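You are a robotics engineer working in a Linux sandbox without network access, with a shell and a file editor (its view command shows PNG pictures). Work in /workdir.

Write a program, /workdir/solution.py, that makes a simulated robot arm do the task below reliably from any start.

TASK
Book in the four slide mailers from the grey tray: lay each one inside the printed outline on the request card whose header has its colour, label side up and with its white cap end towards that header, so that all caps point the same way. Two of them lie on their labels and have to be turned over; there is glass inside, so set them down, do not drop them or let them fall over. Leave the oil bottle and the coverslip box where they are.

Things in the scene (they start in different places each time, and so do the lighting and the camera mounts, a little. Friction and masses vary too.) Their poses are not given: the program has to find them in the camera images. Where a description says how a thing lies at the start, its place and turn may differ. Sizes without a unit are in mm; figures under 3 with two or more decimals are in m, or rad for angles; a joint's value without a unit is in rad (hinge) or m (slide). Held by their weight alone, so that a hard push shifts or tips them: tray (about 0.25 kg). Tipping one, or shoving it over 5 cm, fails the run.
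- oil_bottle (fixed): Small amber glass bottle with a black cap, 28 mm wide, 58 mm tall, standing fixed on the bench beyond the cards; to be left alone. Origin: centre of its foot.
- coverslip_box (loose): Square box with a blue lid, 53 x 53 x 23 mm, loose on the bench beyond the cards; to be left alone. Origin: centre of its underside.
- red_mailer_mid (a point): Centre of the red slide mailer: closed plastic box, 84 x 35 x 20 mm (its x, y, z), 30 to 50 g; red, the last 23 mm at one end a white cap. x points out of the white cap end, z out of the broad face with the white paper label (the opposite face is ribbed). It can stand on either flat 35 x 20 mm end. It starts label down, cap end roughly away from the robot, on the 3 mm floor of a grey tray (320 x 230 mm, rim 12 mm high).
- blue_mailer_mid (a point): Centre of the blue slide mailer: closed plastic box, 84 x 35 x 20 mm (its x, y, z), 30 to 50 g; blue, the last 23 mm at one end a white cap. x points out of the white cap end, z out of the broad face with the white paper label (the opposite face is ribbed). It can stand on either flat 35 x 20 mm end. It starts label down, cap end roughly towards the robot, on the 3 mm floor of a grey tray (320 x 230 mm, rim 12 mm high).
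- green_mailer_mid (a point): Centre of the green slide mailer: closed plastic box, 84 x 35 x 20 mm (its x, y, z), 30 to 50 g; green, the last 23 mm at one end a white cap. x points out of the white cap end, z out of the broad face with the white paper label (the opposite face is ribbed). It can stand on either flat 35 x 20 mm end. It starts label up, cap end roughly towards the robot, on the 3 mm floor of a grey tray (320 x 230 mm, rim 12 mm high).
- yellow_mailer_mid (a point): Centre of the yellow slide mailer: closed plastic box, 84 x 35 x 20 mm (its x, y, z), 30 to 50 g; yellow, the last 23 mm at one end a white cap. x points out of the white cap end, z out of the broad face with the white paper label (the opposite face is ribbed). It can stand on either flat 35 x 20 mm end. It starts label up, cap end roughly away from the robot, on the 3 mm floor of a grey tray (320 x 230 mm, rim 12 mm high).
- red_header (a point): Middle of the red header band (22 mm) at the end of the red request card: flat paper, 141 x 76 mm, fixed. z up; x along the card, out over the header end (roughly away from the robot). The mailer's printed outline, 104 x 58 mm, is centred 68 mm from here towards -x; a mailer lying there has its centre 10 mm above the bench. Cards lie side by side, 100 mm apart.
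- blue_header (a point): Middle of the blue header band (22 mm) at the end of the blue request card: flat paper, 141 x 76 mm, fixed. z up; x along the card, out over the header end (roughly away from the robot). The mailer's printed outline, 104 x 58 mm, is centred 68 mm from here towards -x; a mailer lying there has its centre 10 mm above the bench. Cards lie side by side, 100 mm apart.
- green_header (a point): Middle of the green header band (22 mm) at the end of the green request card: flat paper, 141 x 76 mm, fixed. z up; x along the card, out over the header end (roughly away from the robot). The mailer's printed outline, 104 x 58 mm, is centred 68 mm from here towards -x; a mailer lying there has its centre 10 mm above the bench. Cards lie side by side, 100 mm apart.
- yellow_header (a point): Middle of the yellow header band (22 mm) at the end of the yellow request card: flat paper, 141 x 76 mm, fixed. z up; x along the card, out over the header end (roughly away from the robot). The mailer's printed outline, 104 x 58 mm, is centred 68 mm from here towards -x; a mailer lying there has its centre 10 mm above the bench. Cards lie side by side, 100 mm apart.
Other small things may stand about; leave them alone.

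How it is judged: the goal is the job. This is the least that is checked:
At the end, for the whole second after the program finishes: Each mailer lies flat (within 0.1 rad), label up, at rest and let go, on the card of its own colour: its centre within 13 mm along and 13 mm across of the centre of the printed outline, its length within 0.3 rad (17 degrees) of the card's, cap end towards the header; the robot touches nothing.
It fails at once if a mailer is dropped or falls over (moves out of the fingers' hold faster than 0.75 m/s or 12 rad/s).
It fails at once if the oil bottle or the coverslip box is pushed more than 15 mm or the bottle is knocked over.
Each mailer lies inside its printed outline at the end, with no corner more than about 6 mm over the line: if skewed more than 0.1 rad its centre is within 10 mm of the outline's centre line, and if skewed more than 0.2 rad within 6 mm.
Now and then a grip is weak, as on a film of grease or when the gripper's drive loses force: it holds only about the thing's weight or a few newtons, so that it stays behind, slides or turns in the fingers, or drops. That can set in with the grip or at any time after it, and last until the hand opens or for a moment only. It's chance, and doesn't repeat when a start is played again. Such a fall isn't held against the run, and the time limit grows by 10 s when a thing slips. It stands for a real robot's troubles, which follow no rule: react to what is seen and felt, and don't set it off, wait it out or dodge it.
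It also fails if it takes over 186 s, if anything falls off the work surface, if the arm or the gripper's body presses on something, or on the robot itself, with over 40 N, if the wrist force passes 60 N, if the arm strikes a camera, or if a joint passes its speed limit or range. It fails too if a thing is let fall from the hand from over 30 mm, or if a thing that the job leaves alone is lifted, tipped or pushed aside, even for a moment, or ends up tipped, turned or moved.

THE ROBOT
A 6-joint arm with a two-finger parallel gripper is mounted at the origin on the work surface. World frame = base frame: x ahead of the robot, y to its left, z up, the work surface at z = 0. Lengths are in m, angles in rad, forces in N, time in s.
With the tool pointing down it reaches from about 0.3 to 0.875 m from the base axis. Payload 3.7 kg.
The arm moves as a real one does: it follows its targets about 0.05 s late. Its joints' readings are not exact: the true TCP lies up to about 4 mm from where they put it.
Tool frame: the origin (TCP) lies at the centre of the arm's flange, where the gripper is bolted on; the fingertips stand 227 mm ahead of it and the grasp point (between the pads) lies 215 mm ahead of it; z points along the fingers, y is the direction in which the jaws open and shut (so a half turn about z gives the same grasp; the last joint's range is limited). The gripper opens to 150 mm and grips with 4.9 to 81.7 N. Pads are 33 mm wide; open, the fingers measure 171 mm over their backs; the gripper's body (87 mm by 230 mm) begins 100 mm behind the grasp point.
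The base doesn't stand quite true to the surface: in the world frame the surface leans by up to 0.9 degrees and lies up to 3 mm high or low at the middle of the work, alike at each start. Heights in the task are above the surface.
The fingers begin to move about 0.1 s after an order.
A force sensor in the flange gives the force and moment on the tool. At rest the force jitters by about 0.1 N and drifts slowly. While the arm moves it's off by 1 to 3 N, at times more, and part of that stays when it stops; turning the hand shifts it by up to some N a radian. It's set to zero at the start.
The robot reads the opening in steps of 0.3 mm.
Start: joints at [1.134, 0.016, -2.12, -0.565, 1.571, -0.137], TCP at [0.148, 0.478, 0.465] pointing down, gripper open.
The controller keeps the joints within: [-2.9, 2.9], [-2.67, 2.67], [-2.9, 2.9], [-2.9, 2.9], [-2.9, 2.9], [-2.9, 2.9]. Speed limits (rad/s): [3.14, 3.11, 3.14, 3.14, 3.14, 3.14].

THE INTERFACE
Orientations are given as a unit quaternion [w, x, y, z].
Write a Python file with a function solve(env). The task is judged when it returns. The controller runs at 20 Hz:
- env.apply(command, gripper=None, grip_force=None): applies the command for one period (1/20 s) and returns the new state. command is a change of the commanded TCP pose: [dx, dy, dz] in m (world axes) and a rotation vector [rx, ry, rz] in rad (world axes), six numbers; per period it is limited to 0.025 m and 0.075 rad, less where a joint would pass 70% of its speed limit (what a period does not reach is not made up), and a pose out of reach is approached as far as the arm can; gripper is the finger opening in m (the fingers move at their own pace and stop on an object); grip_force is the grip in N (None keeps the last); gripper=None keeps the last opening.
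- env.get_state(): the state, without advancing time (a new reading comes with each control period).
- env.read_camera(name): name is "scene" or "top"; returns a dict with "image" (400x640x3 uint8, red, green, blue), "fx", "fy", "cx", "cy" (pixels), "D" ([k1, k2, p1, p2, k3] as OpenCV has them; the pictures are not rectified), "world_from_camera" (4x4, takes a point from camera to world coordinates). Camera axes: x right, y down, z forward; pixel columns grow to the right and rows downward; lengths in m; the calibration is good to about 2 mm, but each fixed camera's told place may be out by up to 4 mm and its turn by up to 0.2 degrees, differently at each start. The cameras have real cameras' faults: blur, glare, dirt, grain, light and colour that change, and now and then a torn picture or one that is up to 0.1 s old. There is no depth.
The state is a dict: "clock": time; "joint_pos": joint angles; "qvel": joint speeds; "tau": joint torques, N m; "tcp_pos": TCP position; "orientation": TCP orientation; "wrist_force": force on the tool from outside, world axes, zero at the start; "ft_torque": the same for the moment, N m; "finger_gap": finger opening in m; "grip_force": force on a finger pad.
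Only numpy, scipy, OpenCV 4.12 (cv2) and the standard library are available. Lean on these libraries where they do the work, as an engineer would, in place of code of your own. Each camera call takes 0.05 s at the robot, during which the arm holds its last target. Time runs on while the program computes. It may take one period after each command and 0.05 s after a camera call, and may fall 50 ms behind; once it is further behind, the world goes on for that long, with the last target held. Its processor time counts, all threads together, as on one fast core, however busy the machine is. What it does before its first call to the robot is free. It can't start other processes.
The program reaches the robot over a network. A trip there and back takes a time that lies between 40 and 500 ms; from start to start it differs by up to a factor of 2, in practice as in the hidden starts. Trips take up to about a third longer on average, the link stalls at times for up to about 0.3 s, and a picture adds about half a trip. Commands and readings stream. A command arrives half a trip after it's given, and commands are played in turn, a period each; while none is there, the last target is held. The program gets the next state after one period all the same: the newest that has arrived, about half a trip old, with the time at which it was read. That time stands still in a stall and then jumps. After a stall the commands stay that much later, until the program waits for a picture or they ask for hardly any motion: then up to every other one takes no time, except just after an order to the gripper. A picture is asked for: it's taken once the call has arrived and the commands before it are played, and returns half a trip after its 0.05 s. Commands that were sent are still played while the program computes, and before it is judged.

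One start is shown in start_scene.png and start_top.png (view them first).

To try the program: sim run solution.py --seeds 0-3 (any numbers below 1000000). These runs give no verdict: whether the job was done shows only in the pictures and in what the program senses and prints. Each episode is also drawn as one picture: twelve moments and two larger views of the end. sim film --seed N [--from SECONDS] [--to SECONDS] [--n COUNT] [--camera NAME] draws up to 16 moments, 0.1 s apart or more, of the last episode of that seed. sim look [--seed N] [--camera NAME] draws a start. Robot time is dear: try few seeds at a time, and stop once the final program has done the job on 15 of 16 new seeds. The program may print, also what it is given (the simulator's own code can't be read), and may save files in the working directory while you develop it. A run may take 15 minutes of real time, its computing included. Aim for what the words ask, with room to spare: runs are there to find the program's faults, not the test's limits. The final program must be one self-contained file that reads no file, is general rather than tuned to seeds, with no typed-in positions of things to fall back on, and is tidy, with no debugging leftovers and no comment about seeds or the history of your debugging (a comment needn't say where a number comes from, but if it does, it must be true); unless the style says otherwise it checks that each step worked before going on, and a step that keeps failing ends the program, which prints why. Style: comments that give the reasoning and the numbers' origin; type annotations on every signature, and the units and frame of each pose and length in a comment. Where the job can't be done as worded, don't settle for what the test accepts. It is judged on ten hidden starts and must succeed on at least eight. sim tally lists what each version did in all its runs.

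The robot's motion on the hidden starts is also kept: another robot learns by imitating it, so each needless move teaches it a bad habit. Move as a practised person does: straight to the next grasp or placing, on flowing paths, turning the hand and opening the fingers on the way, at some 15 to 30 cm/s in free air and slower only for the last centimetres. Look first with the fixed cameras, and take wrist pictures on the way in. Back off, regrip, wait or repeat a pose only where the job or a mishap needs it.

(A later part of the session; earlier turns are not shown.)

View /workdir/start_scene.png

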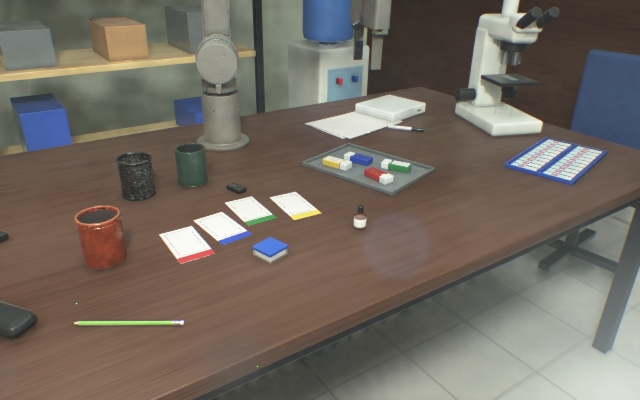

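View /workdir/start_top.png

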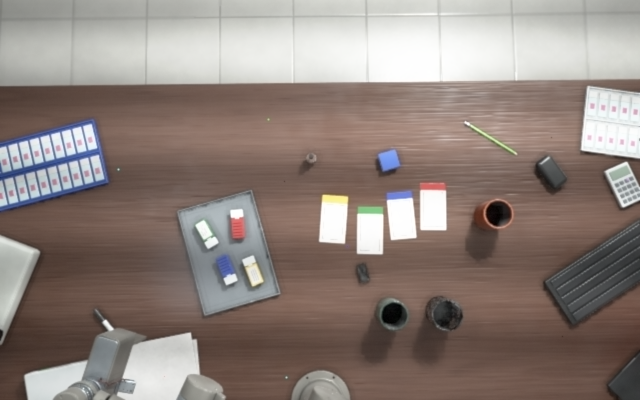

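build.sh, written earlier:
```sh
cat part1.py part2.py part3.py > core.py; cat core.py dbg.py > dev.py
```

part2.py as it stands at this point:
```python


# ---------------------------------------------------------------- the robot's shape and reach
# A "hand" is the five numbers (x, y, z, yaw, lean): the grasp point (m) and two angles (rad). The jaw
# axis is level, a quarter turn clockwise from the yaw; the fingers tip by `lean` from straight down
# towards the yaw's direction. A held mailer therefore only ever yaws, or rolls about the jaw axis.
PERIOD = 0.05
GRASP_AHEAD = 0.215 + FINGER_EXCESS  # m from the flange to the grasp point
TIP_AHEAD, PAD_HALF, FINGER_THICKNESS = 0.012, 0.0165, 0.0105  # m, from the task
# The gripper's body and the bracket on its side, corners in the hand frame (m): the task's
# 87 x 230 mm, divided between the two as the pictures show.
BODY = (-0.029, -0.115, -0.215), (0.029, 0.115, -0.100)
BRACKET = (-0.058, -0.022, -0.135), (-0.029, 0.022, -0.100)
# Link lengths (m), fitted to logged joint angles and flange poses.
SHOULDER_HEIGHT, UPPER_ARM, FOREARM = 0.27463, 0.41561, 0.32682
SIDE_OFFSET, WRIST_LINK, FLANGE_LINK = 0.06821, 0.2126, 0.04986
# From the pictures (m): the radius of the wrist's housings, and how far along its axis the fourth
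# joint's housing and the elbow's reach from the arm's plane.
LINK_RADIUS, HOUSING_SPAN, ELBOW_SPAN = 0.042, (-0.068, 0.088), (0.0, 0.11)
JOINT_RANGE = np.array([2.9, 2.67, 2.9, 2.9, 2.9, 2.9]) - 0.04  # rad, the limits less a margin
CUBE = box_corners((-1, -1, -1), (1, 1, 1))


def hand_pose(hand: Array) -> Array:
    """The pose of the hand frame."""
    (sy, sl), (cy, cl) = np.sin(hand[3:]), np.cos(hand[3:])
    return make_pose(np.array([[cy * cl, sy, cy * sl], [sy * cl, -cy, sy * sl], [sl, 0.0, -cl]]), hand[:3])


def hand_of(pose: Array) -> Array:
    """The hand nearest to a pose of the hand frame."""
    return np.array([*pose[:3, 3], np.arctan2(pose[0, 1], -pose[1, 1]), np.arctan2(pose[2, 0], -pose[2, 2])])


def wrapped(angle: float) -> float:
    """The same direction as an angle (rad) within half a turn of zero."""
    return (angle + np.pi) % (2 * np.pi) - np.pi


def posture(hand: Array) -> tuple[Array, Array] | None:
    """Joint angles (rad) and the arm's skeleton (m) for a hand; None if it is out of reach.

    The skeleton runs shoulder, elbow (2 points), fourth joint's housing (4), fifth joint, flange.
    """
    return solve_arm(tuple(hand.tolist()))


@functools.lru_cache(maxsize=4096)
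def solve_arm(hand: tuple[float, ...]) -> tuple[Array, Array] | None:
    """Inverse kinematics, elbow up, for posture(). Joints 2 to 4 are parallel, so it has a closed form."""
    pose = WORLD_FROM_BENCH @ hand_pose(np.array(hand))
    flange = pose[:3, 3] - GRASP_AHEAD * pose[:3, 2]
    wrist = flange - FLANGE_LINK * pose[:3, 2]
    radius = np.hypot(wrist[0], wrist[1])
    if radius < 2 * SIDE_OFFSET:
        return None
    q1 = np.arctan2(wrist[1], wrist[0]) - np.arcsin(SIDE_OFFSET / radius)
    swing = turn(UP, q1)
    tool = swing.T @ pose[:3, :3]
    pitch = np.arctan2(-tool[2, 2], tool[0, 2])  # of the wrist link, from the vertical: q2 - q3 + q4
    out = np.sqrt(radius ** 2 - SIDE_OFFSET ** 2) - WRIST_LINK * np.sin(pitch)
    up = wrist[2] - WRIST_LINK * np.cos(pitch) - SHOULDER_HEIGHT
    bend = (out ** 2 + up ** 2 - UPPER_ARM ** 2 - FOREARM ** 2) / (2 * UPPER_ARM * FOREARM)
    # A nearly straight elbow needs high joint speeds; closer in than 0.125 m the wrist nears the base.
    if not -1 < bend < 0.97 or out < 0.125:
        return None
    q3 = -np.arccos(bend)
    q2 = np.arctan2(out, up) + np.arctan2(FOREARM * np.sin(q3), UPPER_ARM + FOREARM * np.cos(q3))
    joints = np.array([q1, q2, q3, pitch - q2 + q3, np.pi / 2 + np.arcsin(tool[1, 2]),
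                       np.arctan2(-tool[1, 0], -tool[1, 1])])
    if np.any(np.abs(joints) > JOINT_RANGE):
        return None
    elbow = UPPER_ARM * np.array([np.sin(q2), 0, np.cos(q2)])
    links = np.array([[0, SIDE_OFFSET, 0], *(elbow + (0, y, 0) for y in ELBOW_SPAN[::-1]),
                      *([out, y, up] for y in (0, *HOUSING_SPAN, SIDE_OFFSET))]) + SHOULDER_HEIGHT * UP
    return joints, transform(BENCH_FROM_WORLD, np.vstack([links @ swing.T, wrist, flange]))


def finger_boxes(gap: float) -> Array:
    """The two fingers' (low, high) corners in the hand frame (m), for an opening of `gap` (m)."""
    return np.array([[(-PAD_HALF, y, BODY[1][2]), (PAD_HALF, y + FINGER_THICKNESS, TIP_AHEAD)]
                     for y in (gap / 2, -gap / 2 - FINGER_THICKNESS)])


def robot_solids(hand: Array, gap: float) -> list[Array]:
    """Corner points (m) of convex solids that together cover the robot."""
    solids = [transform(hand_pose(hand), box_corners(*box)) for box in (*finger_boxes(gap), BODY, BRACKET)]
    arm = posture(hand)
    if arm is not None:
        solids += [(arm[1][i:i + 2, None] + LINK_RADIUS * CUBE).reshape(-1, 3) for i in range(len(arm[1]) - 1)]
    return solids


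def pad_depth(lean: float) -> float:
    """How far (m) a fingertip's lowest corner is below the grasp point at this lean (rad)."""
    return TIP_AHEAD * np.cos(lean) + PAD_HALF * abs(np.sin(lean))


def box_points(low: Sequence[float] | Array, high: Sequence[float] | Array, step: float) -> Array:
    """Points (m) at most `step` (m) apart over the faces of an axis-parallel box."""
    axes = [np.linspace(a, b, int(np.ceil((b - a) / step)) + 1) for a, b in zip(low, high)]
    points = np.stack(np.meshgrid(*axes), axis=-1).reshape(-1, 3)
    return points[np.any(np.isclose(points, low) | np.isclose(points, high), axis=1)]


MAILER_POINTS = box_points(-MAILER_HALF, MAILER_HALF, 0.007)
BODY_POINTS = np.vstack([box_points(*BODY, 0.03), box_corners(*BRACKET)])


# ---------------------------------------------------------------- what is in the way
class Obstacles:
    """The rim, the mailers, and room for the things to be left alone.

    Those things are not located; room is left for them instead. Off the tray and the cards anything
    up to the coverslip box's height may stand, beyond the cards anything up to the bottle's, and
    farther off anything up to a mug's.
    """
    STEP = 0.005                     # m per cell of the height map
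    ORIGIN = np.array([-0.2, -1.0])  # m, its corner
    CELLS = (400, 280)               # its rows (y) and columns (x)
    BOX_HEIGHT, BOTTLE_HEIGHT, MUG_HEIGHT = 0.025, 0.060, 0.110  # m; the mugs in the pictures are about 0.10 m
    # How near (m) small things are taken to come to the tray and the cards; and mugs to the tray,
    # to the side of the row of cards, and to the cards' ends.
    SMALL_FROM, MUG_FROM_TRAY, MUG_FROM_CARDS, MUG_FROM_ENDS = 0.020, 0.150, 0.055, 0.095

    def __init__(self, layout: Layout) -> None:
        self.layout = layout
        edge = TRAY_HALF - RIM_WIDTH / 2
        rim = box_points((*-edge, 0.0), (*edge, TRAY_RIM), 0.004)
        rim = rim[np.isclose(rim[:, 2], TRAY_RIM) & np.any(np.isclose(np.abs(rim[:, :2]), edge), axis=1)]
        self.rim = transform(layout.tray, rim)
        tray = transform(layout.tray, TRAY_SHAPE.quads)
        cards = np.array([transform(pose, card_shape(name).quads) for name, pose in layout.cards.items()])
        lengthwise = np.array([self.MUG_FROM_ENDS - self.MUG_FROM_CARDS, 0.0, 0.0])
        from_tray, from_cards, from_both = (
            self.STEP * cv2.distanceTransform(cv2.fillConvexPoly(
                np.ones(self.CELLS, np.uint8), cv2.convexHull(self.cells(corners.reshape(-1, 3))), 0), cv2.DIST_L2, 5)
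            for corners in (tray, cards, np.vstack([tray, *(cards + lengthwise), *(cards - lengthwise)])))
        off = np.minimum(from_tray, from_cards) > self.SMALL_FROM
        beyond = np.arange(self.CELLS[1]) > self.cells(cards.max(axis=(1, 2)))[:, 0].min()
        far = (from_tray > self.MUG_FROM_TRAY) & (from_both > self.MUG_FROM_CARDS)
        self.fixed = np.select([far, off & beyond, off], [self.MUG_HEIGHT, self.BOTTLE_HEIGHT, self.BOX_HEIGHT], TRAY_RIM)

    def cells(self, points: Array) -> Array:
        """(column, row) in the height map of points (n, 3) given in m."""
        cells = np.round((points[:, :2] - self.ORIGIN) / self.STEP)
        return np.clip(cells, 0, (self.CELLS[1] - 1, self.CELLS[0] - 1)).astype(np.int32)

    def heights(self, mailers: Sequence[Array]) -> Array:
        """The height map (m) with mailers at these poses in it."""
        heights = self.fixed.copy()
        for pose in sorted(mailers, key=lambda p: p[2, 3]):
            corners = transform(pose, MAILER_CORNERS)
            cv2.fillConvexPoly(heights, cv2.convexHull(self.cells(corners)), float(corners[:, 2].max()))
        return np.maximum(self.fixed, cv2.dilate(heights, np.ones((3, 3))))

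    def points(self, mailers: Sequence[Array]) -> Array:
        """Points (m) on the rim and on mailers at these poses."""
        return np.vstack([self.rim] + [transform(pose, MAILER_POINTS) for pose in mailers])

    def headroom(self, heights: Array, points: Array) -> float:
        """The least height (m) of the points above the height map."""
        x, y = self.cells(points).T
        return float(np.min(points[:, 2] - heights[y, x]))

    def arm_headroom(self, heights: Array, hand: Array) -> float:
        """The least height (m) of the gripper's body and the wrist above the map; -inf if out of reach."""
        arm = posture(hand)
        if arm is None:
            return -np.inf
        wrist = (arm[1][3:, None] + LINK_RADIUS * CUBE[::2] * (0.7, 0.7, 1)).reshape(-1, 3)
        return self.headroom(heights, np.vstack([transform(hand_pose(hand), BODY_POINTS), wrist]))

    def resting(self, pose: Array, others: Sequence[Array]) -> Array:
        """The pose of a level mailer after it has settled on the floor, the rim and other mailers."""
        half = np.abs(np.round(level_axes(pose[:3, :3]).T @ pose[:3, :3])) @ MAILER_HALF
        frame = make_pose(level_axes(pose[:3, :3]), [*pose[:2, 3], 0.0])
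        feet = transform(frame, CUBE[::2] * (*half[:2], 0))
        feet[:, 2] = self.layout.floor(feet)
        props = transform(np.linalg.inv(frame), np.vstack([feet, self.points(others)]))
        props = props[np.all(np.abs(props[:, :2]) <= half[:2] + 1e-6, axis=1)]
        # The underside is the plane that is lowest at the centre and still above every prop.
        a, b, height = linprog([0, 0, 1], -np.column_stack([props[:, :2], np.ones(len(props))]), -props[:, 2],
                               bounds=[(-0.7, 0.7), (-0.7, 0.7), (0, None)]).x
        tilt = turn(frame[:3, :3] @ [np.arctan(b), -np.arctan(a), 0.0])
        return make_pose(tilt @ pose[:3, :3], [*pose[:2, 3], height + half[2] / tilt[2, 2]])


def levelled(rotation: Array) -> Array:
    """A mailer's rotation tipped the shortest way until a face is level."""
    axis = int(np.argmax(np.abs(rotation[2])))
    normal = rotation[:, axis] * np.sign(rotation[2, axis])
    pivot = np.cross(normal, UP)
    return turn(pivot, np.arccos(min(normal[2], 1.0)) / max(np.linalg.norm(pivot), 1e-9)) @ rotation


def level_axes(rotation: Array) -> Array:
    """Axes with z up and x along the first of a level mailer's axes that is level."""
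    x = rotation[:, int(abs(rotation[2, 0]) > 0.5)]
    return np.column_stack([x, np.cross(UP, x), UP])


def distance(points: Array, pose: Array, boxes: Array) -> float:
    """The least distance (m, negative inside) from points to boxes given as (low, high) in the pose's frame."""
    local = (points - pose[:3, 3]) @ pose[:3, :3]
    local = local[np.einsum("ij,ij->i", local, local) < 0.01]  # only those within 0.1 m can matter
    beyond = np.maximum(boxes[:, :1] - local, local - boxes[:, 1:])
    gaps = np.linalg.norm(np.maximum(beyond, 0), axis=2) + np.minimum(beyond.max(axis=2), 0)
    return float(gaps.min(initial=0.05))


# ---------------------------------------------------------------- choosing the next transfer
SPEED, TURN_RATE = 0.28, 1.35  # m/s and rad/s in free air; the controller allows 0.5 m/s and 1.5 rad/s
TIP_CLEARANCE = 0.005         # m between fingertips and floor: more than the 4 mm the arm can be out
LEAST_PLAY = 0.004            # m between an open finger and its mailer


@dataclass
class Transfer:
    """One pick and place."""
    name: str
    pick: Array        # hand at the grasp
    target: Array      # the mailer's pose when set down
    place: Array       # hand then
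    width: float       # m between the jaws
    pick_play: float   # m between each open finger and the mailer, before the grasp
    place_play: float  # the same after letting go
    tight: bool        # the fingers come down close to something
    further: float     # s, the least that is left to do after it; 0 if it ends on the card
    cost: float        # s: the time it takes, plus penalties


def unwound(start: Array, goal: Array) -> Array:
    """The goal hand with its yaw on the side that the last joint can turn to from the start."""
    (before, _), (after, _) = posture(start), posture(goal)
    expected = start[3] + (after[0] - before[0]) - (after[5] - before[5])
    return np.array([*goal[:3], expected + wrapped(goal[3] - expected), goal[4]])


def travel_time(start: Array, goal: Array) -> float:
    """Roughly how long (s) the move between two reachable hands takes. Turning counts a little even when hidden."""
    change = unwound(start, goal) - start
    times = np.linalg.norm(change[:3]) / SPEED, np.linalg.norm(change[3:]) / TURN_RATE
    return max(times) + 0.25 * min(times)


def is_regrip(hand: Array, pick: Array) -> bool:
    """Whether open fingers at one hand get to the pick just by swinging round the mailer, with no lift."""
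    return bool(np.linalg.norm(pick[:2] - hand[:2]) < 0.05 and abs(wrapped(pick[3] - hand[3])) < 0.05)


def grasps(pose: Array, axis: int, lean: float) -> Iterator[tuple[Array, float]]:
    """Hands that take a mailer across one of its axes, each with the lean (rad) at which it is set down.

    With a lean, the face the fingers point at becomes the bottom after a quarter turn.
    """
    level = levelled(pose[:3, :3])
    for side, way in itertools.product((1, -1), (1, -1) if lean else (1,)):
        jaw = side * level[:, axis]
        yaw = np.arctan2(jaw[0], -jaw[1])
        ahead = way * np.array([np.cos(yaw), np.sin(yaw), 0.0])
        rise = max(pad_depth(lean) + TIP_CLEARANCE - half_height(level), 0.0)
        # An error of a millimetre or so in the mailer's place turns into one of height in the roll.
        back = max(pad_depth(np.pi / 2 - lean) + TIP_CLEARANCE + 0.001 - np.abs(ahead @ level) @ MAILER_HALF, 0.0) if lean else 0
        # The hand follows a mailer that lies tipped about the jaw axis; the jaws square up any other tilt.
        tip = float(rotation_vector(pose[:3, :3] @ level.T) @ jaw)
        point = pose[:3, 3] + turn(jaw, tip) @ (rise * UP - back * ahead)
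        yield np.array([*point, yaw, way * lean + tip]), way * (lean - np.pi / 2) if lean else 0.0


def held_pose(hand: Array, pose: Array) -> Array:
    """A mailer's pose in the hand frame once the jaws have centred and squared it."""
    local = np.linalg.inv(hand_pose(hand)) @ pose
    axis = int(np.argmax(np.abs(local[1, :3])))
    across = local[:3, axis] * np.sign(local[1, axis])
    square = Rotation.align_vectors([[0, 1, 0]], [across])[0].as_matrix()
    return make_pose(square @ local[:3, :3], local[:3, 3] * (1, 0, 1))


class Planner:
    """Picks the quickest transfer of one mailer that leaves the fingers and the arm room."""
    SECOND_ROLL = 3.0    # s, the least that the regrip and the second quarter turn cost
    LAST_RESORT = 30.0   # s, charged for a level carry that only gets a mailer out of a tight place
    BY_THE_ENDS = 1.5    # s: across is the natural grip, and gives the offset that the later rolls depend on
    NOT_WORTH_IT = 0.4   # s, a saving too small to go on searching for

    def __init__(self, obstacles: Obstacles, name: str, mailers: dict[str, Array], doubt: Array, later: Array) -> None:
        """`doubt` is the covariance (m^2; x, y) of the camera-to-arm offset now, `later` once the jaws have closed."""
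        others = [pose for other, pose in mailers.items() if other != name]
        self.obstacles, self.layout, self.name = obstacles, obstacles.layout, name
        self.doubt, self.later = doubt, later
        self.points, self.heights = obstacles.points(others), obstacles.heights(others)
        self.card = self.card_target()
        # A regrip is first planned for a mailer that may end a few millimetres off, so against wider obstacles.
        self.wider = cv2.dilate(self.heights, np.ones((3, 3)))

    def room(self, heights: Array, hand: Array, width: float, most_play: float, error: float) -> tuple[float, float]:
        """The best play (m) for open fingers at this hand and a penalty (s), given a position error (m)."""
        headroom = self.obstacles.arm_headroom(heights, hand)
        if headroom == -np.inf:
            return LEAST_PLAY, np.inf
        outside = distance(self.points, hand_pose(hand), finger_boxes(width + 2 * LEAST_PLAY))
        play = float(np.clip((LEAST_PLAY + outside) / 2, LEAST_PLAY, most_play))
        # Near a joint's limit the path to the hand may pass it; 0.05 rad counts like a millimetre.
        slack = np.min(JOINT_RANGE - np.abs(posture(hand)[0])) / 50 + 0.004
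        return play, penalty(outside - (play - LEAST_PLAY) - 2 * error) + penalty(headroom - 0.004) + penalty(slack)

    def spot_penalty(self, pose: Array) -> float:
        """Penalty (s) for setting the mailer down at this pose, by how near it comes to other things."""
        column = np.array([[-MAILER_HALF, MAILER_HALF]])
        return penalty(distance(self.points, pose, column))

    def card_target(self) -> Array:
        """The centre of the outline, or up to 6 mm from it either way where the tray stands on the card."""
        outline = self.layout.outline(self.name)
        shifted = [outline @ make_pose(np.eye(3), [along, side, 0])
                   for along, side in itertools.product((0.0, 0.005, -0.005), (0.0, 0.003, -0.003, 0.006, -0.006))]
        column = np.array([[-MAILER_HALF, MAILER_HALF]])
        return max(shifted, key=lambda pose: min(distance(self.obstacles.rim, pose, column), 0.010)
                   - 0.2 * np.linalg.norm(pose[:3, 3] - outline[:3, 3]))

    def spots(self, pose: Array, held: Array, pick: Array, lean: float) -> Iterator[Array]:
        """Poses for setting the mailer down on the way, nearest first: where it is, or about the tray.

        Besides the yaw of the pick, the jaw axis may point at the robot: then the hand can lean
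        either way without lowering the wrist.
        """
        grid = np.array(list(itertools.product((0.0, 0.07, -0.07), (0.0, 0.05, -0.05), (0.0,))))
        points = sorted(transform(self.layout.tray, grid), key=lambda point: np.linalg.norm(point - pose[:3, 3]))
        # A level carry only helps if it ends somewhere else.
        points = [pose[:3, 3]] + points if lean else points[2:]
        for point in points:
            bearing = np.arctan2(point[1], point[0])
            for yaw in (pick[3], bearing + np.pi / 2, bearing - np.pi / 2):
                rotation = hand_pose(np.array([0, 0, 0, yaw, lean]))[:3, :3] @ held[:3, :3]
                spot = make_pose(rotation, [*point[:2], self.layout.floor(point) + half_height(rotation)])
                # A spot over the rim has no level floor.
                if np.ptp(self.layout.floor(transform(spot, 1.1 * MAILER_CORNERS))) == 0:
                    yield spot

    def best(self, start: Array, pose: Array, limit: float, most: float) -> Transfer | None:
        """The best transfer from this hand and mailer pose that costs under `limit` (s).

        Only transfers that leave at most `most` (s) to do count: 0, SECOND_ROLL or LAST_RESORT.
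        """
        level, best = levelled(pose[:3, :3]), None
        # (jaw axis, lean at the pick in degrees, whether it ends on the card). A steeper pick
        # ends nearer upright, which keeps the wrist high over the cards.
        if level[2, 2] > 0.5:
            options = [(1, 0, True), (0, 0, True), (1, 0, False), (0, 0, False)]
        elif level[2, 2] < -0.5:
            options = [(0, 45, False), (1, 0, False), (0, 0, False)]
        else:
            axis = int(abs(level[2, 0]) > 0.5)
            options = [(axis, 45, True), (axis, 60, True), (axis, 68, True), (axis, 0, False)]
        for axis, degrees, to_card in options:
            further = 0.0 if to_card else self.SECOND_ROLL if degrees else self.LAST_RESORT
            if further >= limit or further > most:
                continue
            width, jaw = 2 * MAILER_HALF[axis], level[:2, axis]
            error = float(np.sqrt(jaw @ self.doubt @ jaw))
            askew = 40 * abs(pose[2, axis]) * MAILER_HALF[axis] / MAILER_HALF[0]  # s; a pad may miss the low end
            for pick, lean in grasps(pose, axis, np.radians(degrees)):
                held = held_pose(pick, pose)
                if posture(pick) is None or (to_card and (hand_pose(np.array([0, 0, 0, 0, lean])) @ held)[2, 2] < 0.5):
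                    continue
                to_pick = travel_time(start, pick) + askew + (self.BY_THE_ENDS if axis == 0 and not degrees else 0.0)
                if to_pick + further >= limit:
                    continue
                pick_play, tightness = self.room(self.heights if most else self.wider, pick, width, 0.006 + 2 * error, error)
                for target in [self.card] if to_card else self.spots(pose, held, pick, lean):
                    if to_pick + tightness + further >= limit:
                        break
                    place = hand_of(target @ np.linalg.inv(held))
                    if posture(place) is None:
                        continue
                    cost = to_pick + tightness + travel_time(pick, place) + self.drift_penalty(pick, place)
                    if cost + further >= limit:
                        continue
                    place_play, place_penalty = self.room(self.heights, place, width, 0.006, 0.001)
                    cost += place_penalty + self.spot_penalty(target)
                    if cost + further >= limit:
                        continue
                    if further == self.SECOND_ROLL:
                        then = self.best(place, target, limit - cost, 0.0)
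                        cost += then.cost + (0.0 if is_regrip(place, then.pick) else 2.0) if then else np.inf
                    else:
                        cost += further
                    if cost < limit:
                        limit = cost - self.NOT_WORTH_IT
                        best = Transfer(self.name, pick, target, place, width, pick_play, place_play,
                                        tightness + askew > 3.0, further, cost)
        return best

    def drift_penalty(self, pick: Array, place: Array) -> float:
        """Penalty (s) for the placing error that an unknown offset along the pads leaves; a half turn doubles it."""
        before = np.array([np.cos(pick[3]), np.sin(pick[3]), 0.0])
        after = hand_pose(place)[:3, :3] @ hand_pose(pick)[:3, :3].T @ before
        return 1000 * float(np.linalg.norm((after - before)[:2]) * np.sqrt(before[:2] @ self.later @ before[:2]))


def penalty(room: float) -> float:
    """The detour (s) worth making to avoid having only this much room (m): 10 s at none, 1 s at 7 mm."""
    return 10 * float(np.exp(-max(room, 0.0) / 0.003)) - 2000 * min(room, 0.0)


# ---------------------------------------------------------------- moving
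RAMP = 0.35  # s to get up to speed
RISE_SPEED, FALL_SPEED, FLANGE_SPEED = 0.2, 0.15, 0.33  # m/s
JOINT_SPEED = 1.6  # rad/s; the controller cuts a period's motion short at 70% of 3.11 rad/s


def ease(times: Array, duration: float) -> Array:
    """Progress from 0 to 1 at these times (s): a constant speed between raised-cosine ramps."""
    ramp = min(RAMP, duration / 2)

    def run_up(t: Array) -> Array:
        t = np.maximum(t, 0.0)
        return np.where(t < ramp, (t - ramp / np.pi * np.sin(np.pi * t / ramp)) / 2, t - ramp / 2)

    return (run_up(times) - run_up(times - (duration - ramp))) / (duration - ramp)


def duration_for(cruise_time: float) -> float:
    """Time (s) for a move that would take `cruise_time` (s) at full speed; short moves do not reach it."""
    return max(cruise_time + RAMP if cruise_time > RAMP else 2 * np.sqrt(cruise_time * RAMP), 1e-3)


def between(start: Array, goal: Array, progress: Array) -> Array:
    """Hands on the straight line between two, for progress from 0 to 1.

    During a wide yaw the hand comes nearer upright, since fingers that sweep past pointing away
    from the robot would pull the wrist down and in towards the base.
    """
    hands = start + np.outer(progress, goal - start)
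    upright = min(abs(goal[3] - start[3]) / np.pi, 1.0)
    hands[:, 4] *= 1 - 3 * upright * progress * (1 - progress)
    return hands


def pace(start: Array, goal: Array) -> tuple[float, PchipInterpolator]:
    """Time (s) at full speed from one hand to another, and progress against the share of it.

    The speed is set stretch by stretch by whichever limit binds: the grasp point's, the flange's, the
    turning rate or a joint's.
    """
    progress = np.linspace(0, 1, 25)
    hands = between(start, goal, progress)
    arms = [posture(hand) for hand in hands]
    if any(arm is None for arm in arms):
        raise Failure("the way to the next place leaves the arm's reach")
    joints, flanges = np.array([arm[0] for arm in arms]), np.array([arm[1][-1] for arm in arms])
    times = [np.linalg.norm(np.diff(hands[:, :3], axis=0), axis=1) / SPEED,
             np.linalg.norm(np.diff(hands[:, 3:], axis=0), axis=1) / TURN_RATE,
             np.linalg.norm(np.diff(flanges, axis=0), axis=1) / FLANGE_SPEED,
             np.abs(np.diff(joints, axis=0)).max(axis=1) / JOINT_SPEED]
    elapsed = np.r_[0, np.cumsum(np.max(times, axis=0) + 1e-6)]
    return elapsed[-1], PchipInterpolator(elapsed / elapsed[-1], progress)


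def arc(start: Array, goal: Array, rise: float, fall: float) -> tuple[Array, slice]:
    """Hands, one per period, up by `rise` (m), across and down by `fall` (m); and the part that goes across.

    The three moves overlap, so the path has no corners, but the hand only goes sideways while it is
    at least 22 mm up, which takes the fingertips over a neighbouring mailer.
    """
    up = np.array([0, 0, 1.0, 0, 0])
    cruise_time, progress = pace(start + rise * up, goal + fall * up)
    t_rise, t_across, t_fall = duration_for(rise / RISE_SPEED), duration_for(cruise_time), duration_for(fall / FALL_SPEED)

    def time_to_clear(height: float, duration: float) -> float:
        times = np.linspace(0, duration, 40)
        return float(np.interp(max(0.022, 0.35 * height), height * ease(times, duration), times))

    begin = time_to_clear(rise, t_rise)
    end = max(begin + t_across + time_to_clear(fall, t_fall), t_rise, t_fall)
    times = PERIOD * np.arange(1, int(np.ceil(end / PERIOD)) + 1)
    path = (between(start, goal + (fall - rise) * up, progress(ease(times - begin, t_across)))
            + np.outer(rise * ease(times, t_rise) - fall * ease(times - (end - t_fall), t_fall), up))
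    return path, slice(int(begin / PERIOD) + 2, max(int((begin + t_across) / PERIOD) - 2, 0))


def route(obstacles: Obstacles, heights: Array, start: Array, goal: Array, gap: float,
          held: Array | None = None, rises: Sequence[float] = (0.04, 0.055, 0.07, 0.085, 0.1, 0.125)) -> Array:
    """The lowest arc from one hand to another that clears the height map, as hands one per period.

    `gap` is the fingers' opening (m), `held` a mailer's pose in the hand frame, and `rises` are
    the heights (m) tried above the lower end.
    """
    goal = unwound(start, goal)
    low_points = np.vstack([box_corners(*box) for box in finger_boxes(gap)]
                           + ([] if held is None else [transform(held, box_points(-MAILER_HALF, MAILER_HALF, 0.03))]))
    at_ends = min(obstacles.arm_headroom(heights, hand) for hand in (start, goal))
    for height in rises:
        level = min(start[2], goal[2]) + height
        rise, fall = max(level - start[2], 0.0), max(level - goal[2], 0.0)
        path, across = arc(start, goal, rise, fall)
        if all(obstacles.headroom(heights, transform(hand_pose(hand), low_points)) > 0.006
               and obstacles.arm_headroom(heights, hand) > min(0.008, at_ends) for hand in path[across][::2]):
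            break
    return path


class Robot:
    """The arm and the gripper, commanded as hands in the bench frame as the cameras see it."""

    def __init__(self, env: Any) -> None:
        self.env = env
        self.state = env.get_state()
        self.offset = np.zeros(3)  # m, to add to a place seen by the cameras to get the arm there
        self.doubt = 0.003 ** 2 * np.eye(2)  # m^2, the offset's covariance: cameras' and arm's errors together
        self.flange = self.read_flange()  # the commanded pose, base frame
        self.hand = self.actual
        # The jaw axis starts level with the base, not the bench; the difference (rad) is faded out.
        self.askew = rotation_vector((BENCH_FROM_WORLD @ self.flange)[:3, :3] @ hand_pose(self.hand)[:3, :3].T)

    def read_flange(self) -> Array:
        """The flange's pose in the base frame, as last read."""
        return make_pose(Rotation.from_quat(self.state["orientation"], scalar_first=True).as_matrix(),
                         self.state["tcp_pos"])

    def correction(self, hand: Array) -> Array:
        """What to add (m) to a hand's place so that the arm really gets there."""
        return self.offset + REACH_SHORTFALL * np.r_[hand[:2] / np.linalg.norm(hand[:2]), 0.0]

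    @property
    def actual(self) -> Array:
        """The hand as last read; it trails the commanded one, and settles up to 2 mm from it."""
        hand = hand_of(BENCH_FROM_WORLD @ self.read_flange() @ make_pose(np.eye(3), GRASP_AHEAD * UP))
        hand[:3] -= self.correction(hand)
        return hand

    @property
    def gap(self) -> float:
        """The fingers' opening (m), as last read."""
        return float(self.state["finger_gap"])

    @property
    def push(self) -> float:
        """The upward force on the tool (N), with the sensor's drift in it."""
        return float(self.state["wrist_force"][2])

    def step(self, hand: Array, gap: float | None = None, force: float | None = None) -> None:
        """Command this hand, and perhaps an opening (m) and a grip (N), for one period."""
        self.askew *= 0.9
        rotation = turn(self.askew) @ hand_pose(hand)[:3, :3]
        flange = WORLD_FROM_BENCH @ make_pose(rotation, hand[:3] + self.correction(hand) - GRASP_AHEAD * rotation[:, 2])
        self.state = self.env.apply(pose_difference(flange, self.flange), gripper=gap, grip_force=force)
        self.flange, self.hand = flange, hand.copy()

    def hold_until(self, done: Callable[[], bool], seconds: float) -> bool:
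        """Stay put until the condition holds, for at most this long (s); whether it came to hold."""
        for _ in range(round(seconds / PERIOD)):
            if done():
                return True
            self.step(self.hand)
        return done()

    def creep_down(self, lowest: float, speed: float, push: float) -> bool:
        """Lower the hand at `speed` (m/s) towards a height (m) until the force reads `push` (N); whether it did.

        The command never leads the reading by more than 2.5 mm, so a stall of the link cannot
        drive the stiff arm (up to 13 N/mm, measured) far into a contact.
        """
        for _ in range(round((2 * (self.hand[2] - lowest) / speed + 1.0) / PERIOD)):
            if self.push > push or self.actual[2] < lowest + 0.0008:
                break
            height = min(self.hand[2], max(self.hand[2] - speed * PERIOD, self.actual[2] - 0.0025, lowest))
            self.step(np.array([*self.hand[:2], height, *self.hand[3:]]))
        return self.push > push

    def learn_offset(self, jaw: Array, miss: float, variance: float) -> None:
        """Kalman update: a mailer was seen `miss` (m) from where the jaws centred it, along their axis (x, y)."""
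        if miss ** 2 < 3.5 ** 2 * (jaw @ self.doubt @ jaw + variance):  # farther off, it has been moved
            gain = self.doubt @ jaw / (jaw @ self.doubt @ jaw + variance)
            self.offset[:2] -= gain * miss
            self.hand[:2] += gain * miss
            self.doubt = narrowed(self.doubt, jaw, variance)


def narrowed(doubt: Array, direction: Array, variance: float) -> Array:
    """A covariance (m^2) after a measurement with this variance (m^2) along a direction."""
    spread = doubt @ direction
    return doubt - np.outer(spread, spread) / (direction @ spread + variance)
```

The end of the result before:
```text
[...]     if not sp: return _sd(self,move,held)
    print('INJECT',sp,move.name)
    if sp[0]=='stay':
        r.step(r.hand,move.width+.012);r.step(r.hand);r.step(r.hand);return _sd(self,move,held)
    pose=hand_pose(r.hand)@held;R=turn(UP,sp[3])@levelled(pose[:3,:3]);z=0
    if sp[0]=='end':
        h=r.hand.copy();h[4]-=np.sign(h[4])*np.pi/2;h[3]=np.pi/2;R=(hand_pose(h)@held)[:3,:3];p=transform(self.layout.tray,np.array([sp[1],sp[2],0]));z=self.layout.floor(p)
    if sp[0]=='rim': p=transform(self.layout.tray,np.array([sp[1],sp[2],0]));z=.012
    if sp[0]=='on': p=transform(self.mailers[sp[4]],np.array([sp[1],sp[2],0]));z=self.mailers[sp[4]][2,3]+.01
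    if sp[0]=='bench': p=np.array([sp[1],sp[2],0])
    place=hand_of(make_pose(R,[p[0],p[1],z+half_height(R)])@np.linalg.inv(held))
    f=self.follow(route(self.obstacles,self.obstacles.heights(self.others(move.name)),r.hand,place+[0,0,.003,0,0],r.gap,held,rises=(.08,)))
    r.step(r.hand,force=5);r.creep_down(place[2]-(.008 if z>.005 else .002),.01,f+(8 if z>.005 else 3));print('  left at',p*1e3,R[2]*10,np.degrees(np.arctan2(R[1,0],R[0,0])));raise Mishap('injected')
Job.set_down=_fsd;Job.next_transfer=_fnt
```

```bash
cd /workdir; sed -n 268,322p part2.py; cat tplan.py fault_turn.py; sim tally | tail -30
```

```text
        yield np.array([*point, yaw, way * lean + tip]), way * (lean - np.pi / 2) if lean else 0.0


def held_pose(hand: Array, pose: Array) -> Array:
    """A mailer's pose in the hand frame once the jaws have centred and squared it."""
    local = np.linalg.inv(hand_pose(hand)) @ pose
    axis = int(np.argmax(np.abs(local[1, :3])))
    across = local[:3, axis] * np.sign(local[1, axis])
    square = Rotation.align_vectors([[0, 1, 0]], [across])[0].as_matrix()
    return make_pose(square @ local[:3, :3], local[:3, 3] * (1, 0, 1))


class Planner:
    """Picks the quickest transfer of one mailer that leaves the fingers and the arm room."""
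    SECOND_ROLL = 3.0    # s, the least that the regrip and the second quarter turn cost
    LAST_RESORT = 30.0   # s, charged for a level carry that only gets a mailer out of a tight place
    BY_THE_ENDS = 1.5    # s: across is the natural grip, and gives the offset that the later rolls depend on
    NOT_WORTH_IT = 0.4   # s, a saving too small to go on searching for

    def __init__(self, obstacles: Obstacles, name: str, mailers: dict[str, Array], doubt: Array, later: Array) -> None:
        """`doubt` is the covariance (m^2; x, y) of the camera-to-arm offset now, `later` once the jaws have closed."""
        others = [pose for other, pose in mailers.items() if other != name]
        self.obstacles, self.layout, self.name = obstacles, obstacles.layout, name
        self.doubt, self.later = doubt, later
        self.points, self.heights = obstacles.points(others), obstacles.heights(others)
        self.card = self.card_target()
        # A regrip is first planned for a mailer that may end a few millimetres off, so against wider obstacles.
        self.wider = cv2.dilate(self.heights, np.ones((3, 3)))

    def room(self, heights: Array, hand: Array, width: float, most_play: float, error: float) -> tuple[float, float]:
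        """The best play (m) for open fingers at this hand and a penalty (s), given a position error (m)."""
        headroom = self.obstacles.arm_headroom(heights, hand)
        if headroom == -np.inf:
            return LEAST_PLAY, np.inf
        outside = distance(self.points, hand_pose(hand), finger_boxes(width + 2 * LEAST_PLAY))
        play = float(np.clip((LEAST_PLAY + outside) / 2, LEAST_PLAY, most_play))
        # Near a joint's limit the path to the hand may pass it; 0.05 rad counts like a millimetre.
        slack = np.min(JOINT_RANGE - np.abs(posture(hand)[0])) / 50 + 0.004
        return play, penalty(outside - (play - LEAST_PLAY) - 2 * error) + penalty(headroom - 0.004) + penalty(slack)

    def spot_penalty(self, pose: Array) -> float:
        """Penalty (s) for setting the mailer down at this pose, by how near it comes to other things."""
        column = np.array([[-MAILER_HALF, MAILER_HALF]])
        return penalty(distance(self.points, pose, column))

    def card_target(self) -> Array:
        """The centre of the outline, or up to 6 mm from it either way where the tray stands on the card."""
        outline = self.layout.outline(self.name)
        shifted = [outline @ make_pose(np.eye(3), [along, side, 0])
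                   for along, side in itertools.product((0.0, 0.005, -0.005), (0.0, 0.003, -0.003, 0.006, -0.006))]
        column = np.array([[-MAILER_HALF, MAILER_HALF]])
        return max(shifted, key=lambda pose: min(distance(self.obstacles.rim, pose, column), 0.010)
                   - 0.2 * np.linalg.norm(pose[:3, 3] - outline[:3, 3]))

    def spots(self, pose: Array, held: Array, pick: Array, lean: float) -> Iterator[Array]:
import pickle,glob,time,os
from core import *
import core
cv2.setNumThreads(1)
np.set_printoptions(precision=0,suppress=True,linewidth=200)
if not os.path.exists('data/lay.pkl'):
    L={}
    for f in sorted(glob.glob('data/p_0*')):
        d=pickle.load(open(f,'rb'));v,l,m=survey([make_view(d[n]) for n in CAMERAS]);L[f]=(l,m)
    pickle.dump(L,open('data/lay.pkl','wb'))
L=pickle.load(open('data/lay.pkl','rb'))
log,_=pickle.load(open('data/kin.pkl','rb'))
class E:
    def __init__(s,st): s.st=st
    def get_state(s): return s.st
for l in log[::300]:
    r=Robot(E(l[3]));a=posture(r.hand);print(a and (a[0]-l[3]['joint_pos'])*1e3)
mx=np.zeros(4)
for f,(l,m) in L.items():
    j=Job.__new__(Job);j.robot=Robot(E(log[0][3]));j.layout=l;j.mailers=dict(m);j.obstacles=Obstacles(l);r=j.robot;T=0;j.unseen={};j.shifted=set(COLOURS);print(f);last=None
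    for k in range(10):
        t=time.time();mv=j.next_transfer();t1=time.time()
        if not mv:break
        regrip=last==mv.name and abs(wrapped(mv.pick[3]-r.hand[3]))<.1;last=mv.name
        p=arc(r.hand,unwound(r.hand,mv.pick),0,0)[0] if regrip else route(j.obstacles,j.obstacles.heights(list(j.mailers.values())),r.hand,mv.pick,mv.width+.02)
        t2=time.time();q=route(j.obstacles,j.obstacles.heights(j.others(mv.name)),p[-1],mv.place,mv.width,held_pose(mv.pick,j.mailers[mv.name]));t3=time.time()
        jaw=hand_pose(mv.pick)[:2,1];r.learn_offset(jaw,0,1.5e-6);jaw=hand_pose(mv.place)[:2,1];r.learn_offset(jaw,0,1.5e-6)
        H=j.obstacles.heights(j.others(mv.name))
        print('  %-6s w%2.0f'%(mv.name,mv.width*1e3),mv.pick*[1e3,1e3,1e3,57.3,57.3],mv.place*[1e3,1e3,1e3,57.3,57.3],'R' if regrip else '','cost %.1f play %.0f'%(mv.cost,mv.pick_play*1e3),'TIGHT' if mv.tight else '','T %.1f %.1f'%(len(p)/20,len(q)/20),'z %.0f %.0f'%(p[:,2].max()*1e3,q[:,2].max()*1e3),'head %.0f %.0f'%tuple(1e3*j.obstacles.arm_headroom(H,h) for h in(mv.pick,mv.place)),'cpu %.2f %.2f %.2f'%(t1-t,t2-t1,t3-t2))
        for w in (p,q):
            J=np.array([posture(h)[0] for h in w]);F=np.array([posture(h)[1][-1] for h in w]);mx=np.maximum(mx,[np.abs(np.diff(J,axis=0)).max()*2000,np.linalg.norm(np.diff(F,axis=0),axis=1).max()*1e3,np.linalg.norm(np.diff(w[:,3:],axis=0),axis=1).max()*1e3,np.linalg.norm(np.diff(F,2,axis=0),axis=1).max()*4e4])
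        r.hand=q[-1];j.mailers[mv.name]=mv.target
print(mx)

# test only: grip with another lean than the program believes, as if the mailer had turned between the pads
_pick=Job.pick;_N=[0]
def _fp(self,move,regrip):
    th=0
    if abs(move.pick[4])>.5 and self.robot.state['clock']<90:
        _N[0]+=1;th=TURNS.get(_N[0],0)
    if not th: return _pick(self,move,regrip)
    th=np.radians(th)*np.sign(move.pick[4]);pose=self.mailers[move.name];H=hand_pose(move.pick);nominal=held_pose(move.pick,pose)
    pv=(pose[:3,3]+H[:3,3])/2;S=turn(H[:3,1],th);p=hand_of(make_pose(S@H[:3,:3],pv+S@(H[:3,3]-pv)));p[2]=max(p[2],self.lowest(p)+.003)
    print('INJECT',np.degrees(move.pick[4]),np.degrees(p[4]));_pick(self,replace(move,pick=p),regrip);return nominal
Job.pick=_fp
version 1, probe.py: 2 runs, on seeds 0-1; peak wrist force 0 N, highest fall 0 mm, largest shift of a thing to be left alone 0 mm
version 2, probe2.py: 1 runs, on seeds 0; peak wrist force 25 N, highest fall 0 mm, largest shift of a thing to be left alone 0 mm
version 3, probe.py: 24 runs, on seeds 0-23; peak wrist force 0 N, highest fall 0 mm, largest shift of a thing to be left alone 0 mm
version 4, probe3.py: 6 runs, on seeds 2,5-6,10,13-14; peak wrist force 17 N, highest fall 0 mm, largest shift of a thing to be left alone 0 mm
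version 5, dev.py: 2 runs, on seeds 0,4; peak wrist force 10 N, highest fall 0 mm, largest shift of a thing to be left alone 0 mm
version 6, dev.py: 4 runs, on seeds 1,4,9,11; peak wrist force 17 N, highest fall 0 mm, largest shift of a thing to be left alone 2 mm
version 7, dev.py: 5 runs, on seeds 1,11-12,19,23; peak wrist force 49 N, highest fall 0 mm, largest shift of a thing to be left alone 6 mm
version 8, f1.py: 1 runs, on seeds 2; peak wrist force 27 N, highest fall 0 mm, largest shift of a thing to be left alone 0 mm
version 9, f2.py: 1 runs, on seeds 3; peak wrist force 16 N, highest fall 0 mm, largest shift of a thing to be left alone 0 mm
version 10, dev.py: 4 runs, on seeds 5-8; peak wrist force 19 N, highest fall 0 mm, largest shift of a thing to be left alone 0 mm
version 11, f1.py: 1 runs, on seeds 9; peak wrist force 69 N, highest fall 4 mm, largest shift of a thing to be left alone 0 mm
version 12, f2.py: 1 runs, on seeds 10; peak wrist force 15 N, highest fall 1 mm, largest shift of a thing to be left alone 0 mm
The program as it stands hasn't run.
```

```bash
cd /workdir; export OMP_NUM_THREADS=1 OPENBLAS_NUM_THREADS=1; cat > /tmp/e.py <<'EOF'
s=open('part2.py').read()
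def rep(a,b):
    global s
    assert s.count(a)==1,a
    s=s.replace(a,b)
rep('''        Besides the yaw of the pick, the jaw axis may point at the robot: then the hand can lean
        either way without lowering the wrist.
''','''        Best is to have the axis of the coming roll point at the robot: then the hand can lean either
        way without lowering the wrist. Half way through a turn-over the yaw may also stay as it is.
''')
rep('''        points = [pose[:3, 3]] + points if lean else points[2:]
        for point in points:
            bearing = np.arctan2(point[1], point[0])
            for yaw in (pick[3], bearing + np.pi / 2, bearing - np.pi / 2):
''','''        points = [pose[:3, 3]] + points if lean else points[2:]
        # The roll is about the jaw axis as it is now, unless a flat mailer is held across its width.
        aside = 0.0 if abs(held[1, 1] * pose[2, 2]) > 0.5 else np.pi / 2
        for point in points:
            radial = np.arctan2(point[1], point[0]) + aside
            for yaw in [pick[3]] * bool(lean) + [radial, radial - np.pi]:
''')
rep('JOINT_SPEED = 1.6 ','JOINT_SPEED = 1.5 ')
open('part2.py','w').write(s)
EOF
python /tmp/e.py; sh build.sh; time python trand.py; ls -la data/run_* pics | head -80
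```

```text
000 [626. 206.  21.] [  0. -10.   0.] [('yellow', 36, 0.0, 30.0), ('yellow', 3, 0.0, 0.0)]
002 [ 528. -285.   31.] [ -3. -10.  -1.] [('green', 62, 0.0, 30.0), ('green', 112, 0.0, 0.0)]
004 [579. -46.  62.] [10.  0.  0.] [('red', 34, 0.0, 30.0), ('red', 6, 0.0, 0.0)]
006 [492.   7.  18.] [  0. -10.   0.] [('green', 30, 0.0, 0.0)]
008 [ 585. -178.   18.] [  0. -10.   0.] [('yellow', 35, 0.0, 30.0), ('yellow', 7, 0.0, 0.0)]
011 [406. 185.  27.] [ 1. 10.  0.] [('red', 41, 0.0, 30.0), ('red', 5, 0.0, 0.0)]
012 [583. -69.  18.] [  0. -10.   0.] [('yellow', 39, 0.0, 30.0), ('yellow', 4, 0.0, 0.0)]
013 [594. 119.  28.] [-1. -9. -4.] [('red', 53, 0.0, 30.0), ('red', 5, 0.0, 0.0)]
014 [ 577. -101.   22.] [  3.   0. -10.] [('red', 35, 0.3, 30.0), ('red', 9, 0.4, 3.0), ('red', 5, 0.0, 0.0)]
015 [464. -61.  32.] [-2.  9. -2.] [('blue', 62, 0.0, 30.0), ('blue', 5, 0.0, 0.0)]
021 [ 590. -174.   66.] [-8.  5. -2.] [('green', 43, 0.0, 30.0), ('green', 6, 0.0, 0.0)]
001 [ 444. -115.   10.] [  0.   0. -10.] [('blue', 34, 0.1, 30.0), ('blue', 10, 0.5, 3.0), ('blue', 6, 0.0, 0.0)]
003 [646. -86.  18.] [ 0. 10.  0.] [('yellow', 36, 0.0, 30.0), ('yellow', 36, 0.0, 0.0)]
007 [567.  75.  21.] [  0. -10.   0.] [('yellow', 47, 0.0, 30.0), ('yellow', 3, 0.0, 0.0)]
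008 [ 546. -127.   18.] [ 0. 10.  0.] [('green', 39, 0.0, 30.0), ('green', 5, 0.0, 0.0)]
010 [457. 127.  42.] [10.  0.  0.] [('green', 34, 0.0, 30.0), ('green', 38, 0.0, 0.0)]
019 [ 517. -298.   22.] [ -2.  -1. -10.] [('green', 38, 0.3, 3.0), ('green', 4, 0.0, 0.0)]
022 [ 605. -180.   33.] [-3.  9. -1.] [('yellow', 64, 0.0, 30.0), ('yellow', 5, 0.0, 0.0)]
001 [ 575. -242.   72.] [-7. -4. -6.] [('blue', 40, 0.0, 30.0), ('blue', 32, 0.0, 0.0)]
002 [500. -54.  30.] [  3. -10.   0.] [('green', 64, 0.0, 30.0), ('green', 25, 0.0, 0.0)]
005 [618. 241.  25.] [ -1. -10.   0.] [('blue', 50, 0.0, 30.0), ('blue', 5, 0.0, 0.0)]
009 [499. -61.  18.] [ 0. 10.  0.] [('green', 57, 0.0, 30.0), ('green', 5, 0.0, 0.0)]
011 [506. 138.  19.] [ -0. -10.   0.] [('blue', 60, 0.0, 30.0), ('blue', 53, 0.0, 0.0)]
012 [483. -89.  18.] [ 0. 10.  0.] [('red', 42, 0.0, 30.0), ('red', 5, 0.0, 0.0)]
003 [ 534. -164.   30.] [  0.   0. -10.] [('yellow', 37, 0.1, 3.0), ('yellow', 25, 0.0, 0.0)]
005 [559. -80.  28.] [ 4.  0. -9.] [('green', 29, 0.1, 3.0), ('green', 5, 0.0, 0.0)]
010 [ 506. -267.   31.] [-4.  1. -9.] [('green', 33, 0.2, 3.0), ('green', 7, 0.0, 0.0)]
017 [ 557. -187.   24.] [ 1. -4.  9.] [('green', 28, 0.0, 0.0)]
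018 [489. -77.  42.] [-10.   0.   0.] [('green', 36, 0.0, 30.0), ('green', 6, 0.0, 0.0)]
Counter({2: 51, 1: 43, 3: 2}) 1.9125138614791393
-rw-r--r-- 1 agent agent 15840253 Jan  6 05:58 data/run_419.pkl
-rw-r--r-- 1 agent agent 16486235 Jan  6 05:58 data/run_496.pkl
-rw-r--r-- 1 agent agent 22059901 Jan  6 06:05 data/run_506.pkl
-rw-r--r-- 1 agent agent 24775172 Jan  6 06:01 data/run_516.pkl
-rw-r--r-- 1 agent agent 26245059 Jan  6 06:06 data/run_522.pkl
-rw-r--r-- 1 agent agent 18050676 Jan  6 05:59 data/run_525.pkl
-rw-r--r-- 1 agent agent 16269561 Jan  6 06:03 data/run_532.pkl
-rw-r--r-- 1 agent agent 17489764 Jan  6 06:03 data/run_533.pkl
-rw-r--r-- 1 agent agent 49185735 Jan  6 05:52 data/run_540.pkl
-rw-r--r-- 1 agent agent 18229511 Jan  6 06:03 data/run_543.pkl
-rw-r--r-- 1 agent agent 38388533 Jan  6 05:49 data/run_549.pkl
-rw-r--r-- 1 agent agent 17310208 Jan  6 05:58 data/run_558.pkl
-rw-r--r-- 1 agent agent 16270478 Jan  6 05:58 data/run_589.pkl
-rw-r--r-- 1 agent agent 17683446 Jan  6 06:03 data/run_594.pkl
-rw-r--r-- 1 agent agent 21850552 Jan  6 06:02 data/run_623.pkl

pics:
total 55264
drwxr-xr-x 2 agent agent    4096 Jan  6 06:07 .
drwxr-xr-x 4 agent agent    4096 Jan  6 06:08 ..
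-rw-r--r-- 1 agent agent 1976013 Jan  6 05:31 film_33_10.png
-rw-r--r-- 1 agent agent 1934092 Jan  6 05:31 film_33_13.png
-rw-r--r-- 1 agent agent 1907004 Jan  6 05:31 film_33_14.png
-rw-r--r-- 1 agent agent 1986737 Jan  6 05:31 film_33_2.png
-rw-r--r-- 1 agent agent 2053364 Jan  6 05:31 film_33_5.png
-rw-r--r-- 1 agent agent 1993563 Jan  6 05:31 film_33_6.png
-rw-r--r-- 1 agent agent 2107514 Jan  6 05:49 film_35_0.png
-rw-r--r-- 1 agent agent 2076324 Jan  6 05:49 film_35_4.png
-rw-r--r-- 1 agent agent 2128295 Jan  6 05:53 film_39_1.png
-rw-r--r-- 1 agent agent 1906519 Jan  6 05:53 film_39_11.png
-rw-r--r-- 1 agent agent 2078626 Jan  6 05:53 film_39_4.png
-rw-r--r-- 1 agent agent 2110388 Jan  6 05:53 film_39_9.png
-rw-r--r-- 1 agent agent 2061796 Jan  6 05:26 film_3_0.png
-rw-r--r-- 1 agent agent 2108189 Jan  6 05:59 film_44_1.png
-rw-r--r-- 1 agent agent 2102518 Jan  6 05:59 film_44_11.png
-rw-r--r-- 1 agent agent 2045108 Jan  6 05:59 film_44_12.png
-rw-r--r-- 1 agent agent 2024129 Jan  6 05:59 film_44_19.png
-rw-r--r-- 1 agent agent 1993215 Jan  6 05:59 film_44_23.png
-rw-r--r-- 1 agent agent 2039116 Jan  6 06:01 film_45_2.png
-rw-r--r-- 1 agent agent 2037179 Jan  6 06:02 film_46_3.png
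-rw-r--r-- 1 agent agent 2040364 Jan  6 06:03 film_50_5.png
-rw-r--r-- 1 agent agent 2061520 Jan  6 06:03 film_50_6.png
-rw-r--r-- 1 agent agent 2063975 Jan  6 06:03 film_50_7.png
-rw-r--r-- 1 agent agent 2064112 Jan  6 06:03 film_50_8.png
-rw-r--r-- 1 agent agent 2099963 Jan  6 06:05 film_51_9.png
-rw-r--r-- 1 agent agent 2077343 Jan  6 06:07 film_52_10.png
-rw-r--r-- 1 agent agent  308593 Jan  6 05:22 look_1.png
-rw-r--r-- 1 agent agent  284452 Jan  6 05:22 look_2.png
-rw-r--r-- 1 agent agent  289033 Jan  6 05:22 look_3.png
-rw-r--r-- 1 agent agent  312658 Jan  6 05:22 look_4.png
-rw-r--r-- 1 agent agent  234778 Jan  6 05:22 look_5.png
-rw-r--r-- 1 agent agent 1114632 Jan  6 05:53 part_0_1.png
-rw-r--r-- 1 agent agent  884900 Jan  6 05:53 part_1_1.png

real	0m13.299s
user	0m12.947s
sys	0m0.202s
```

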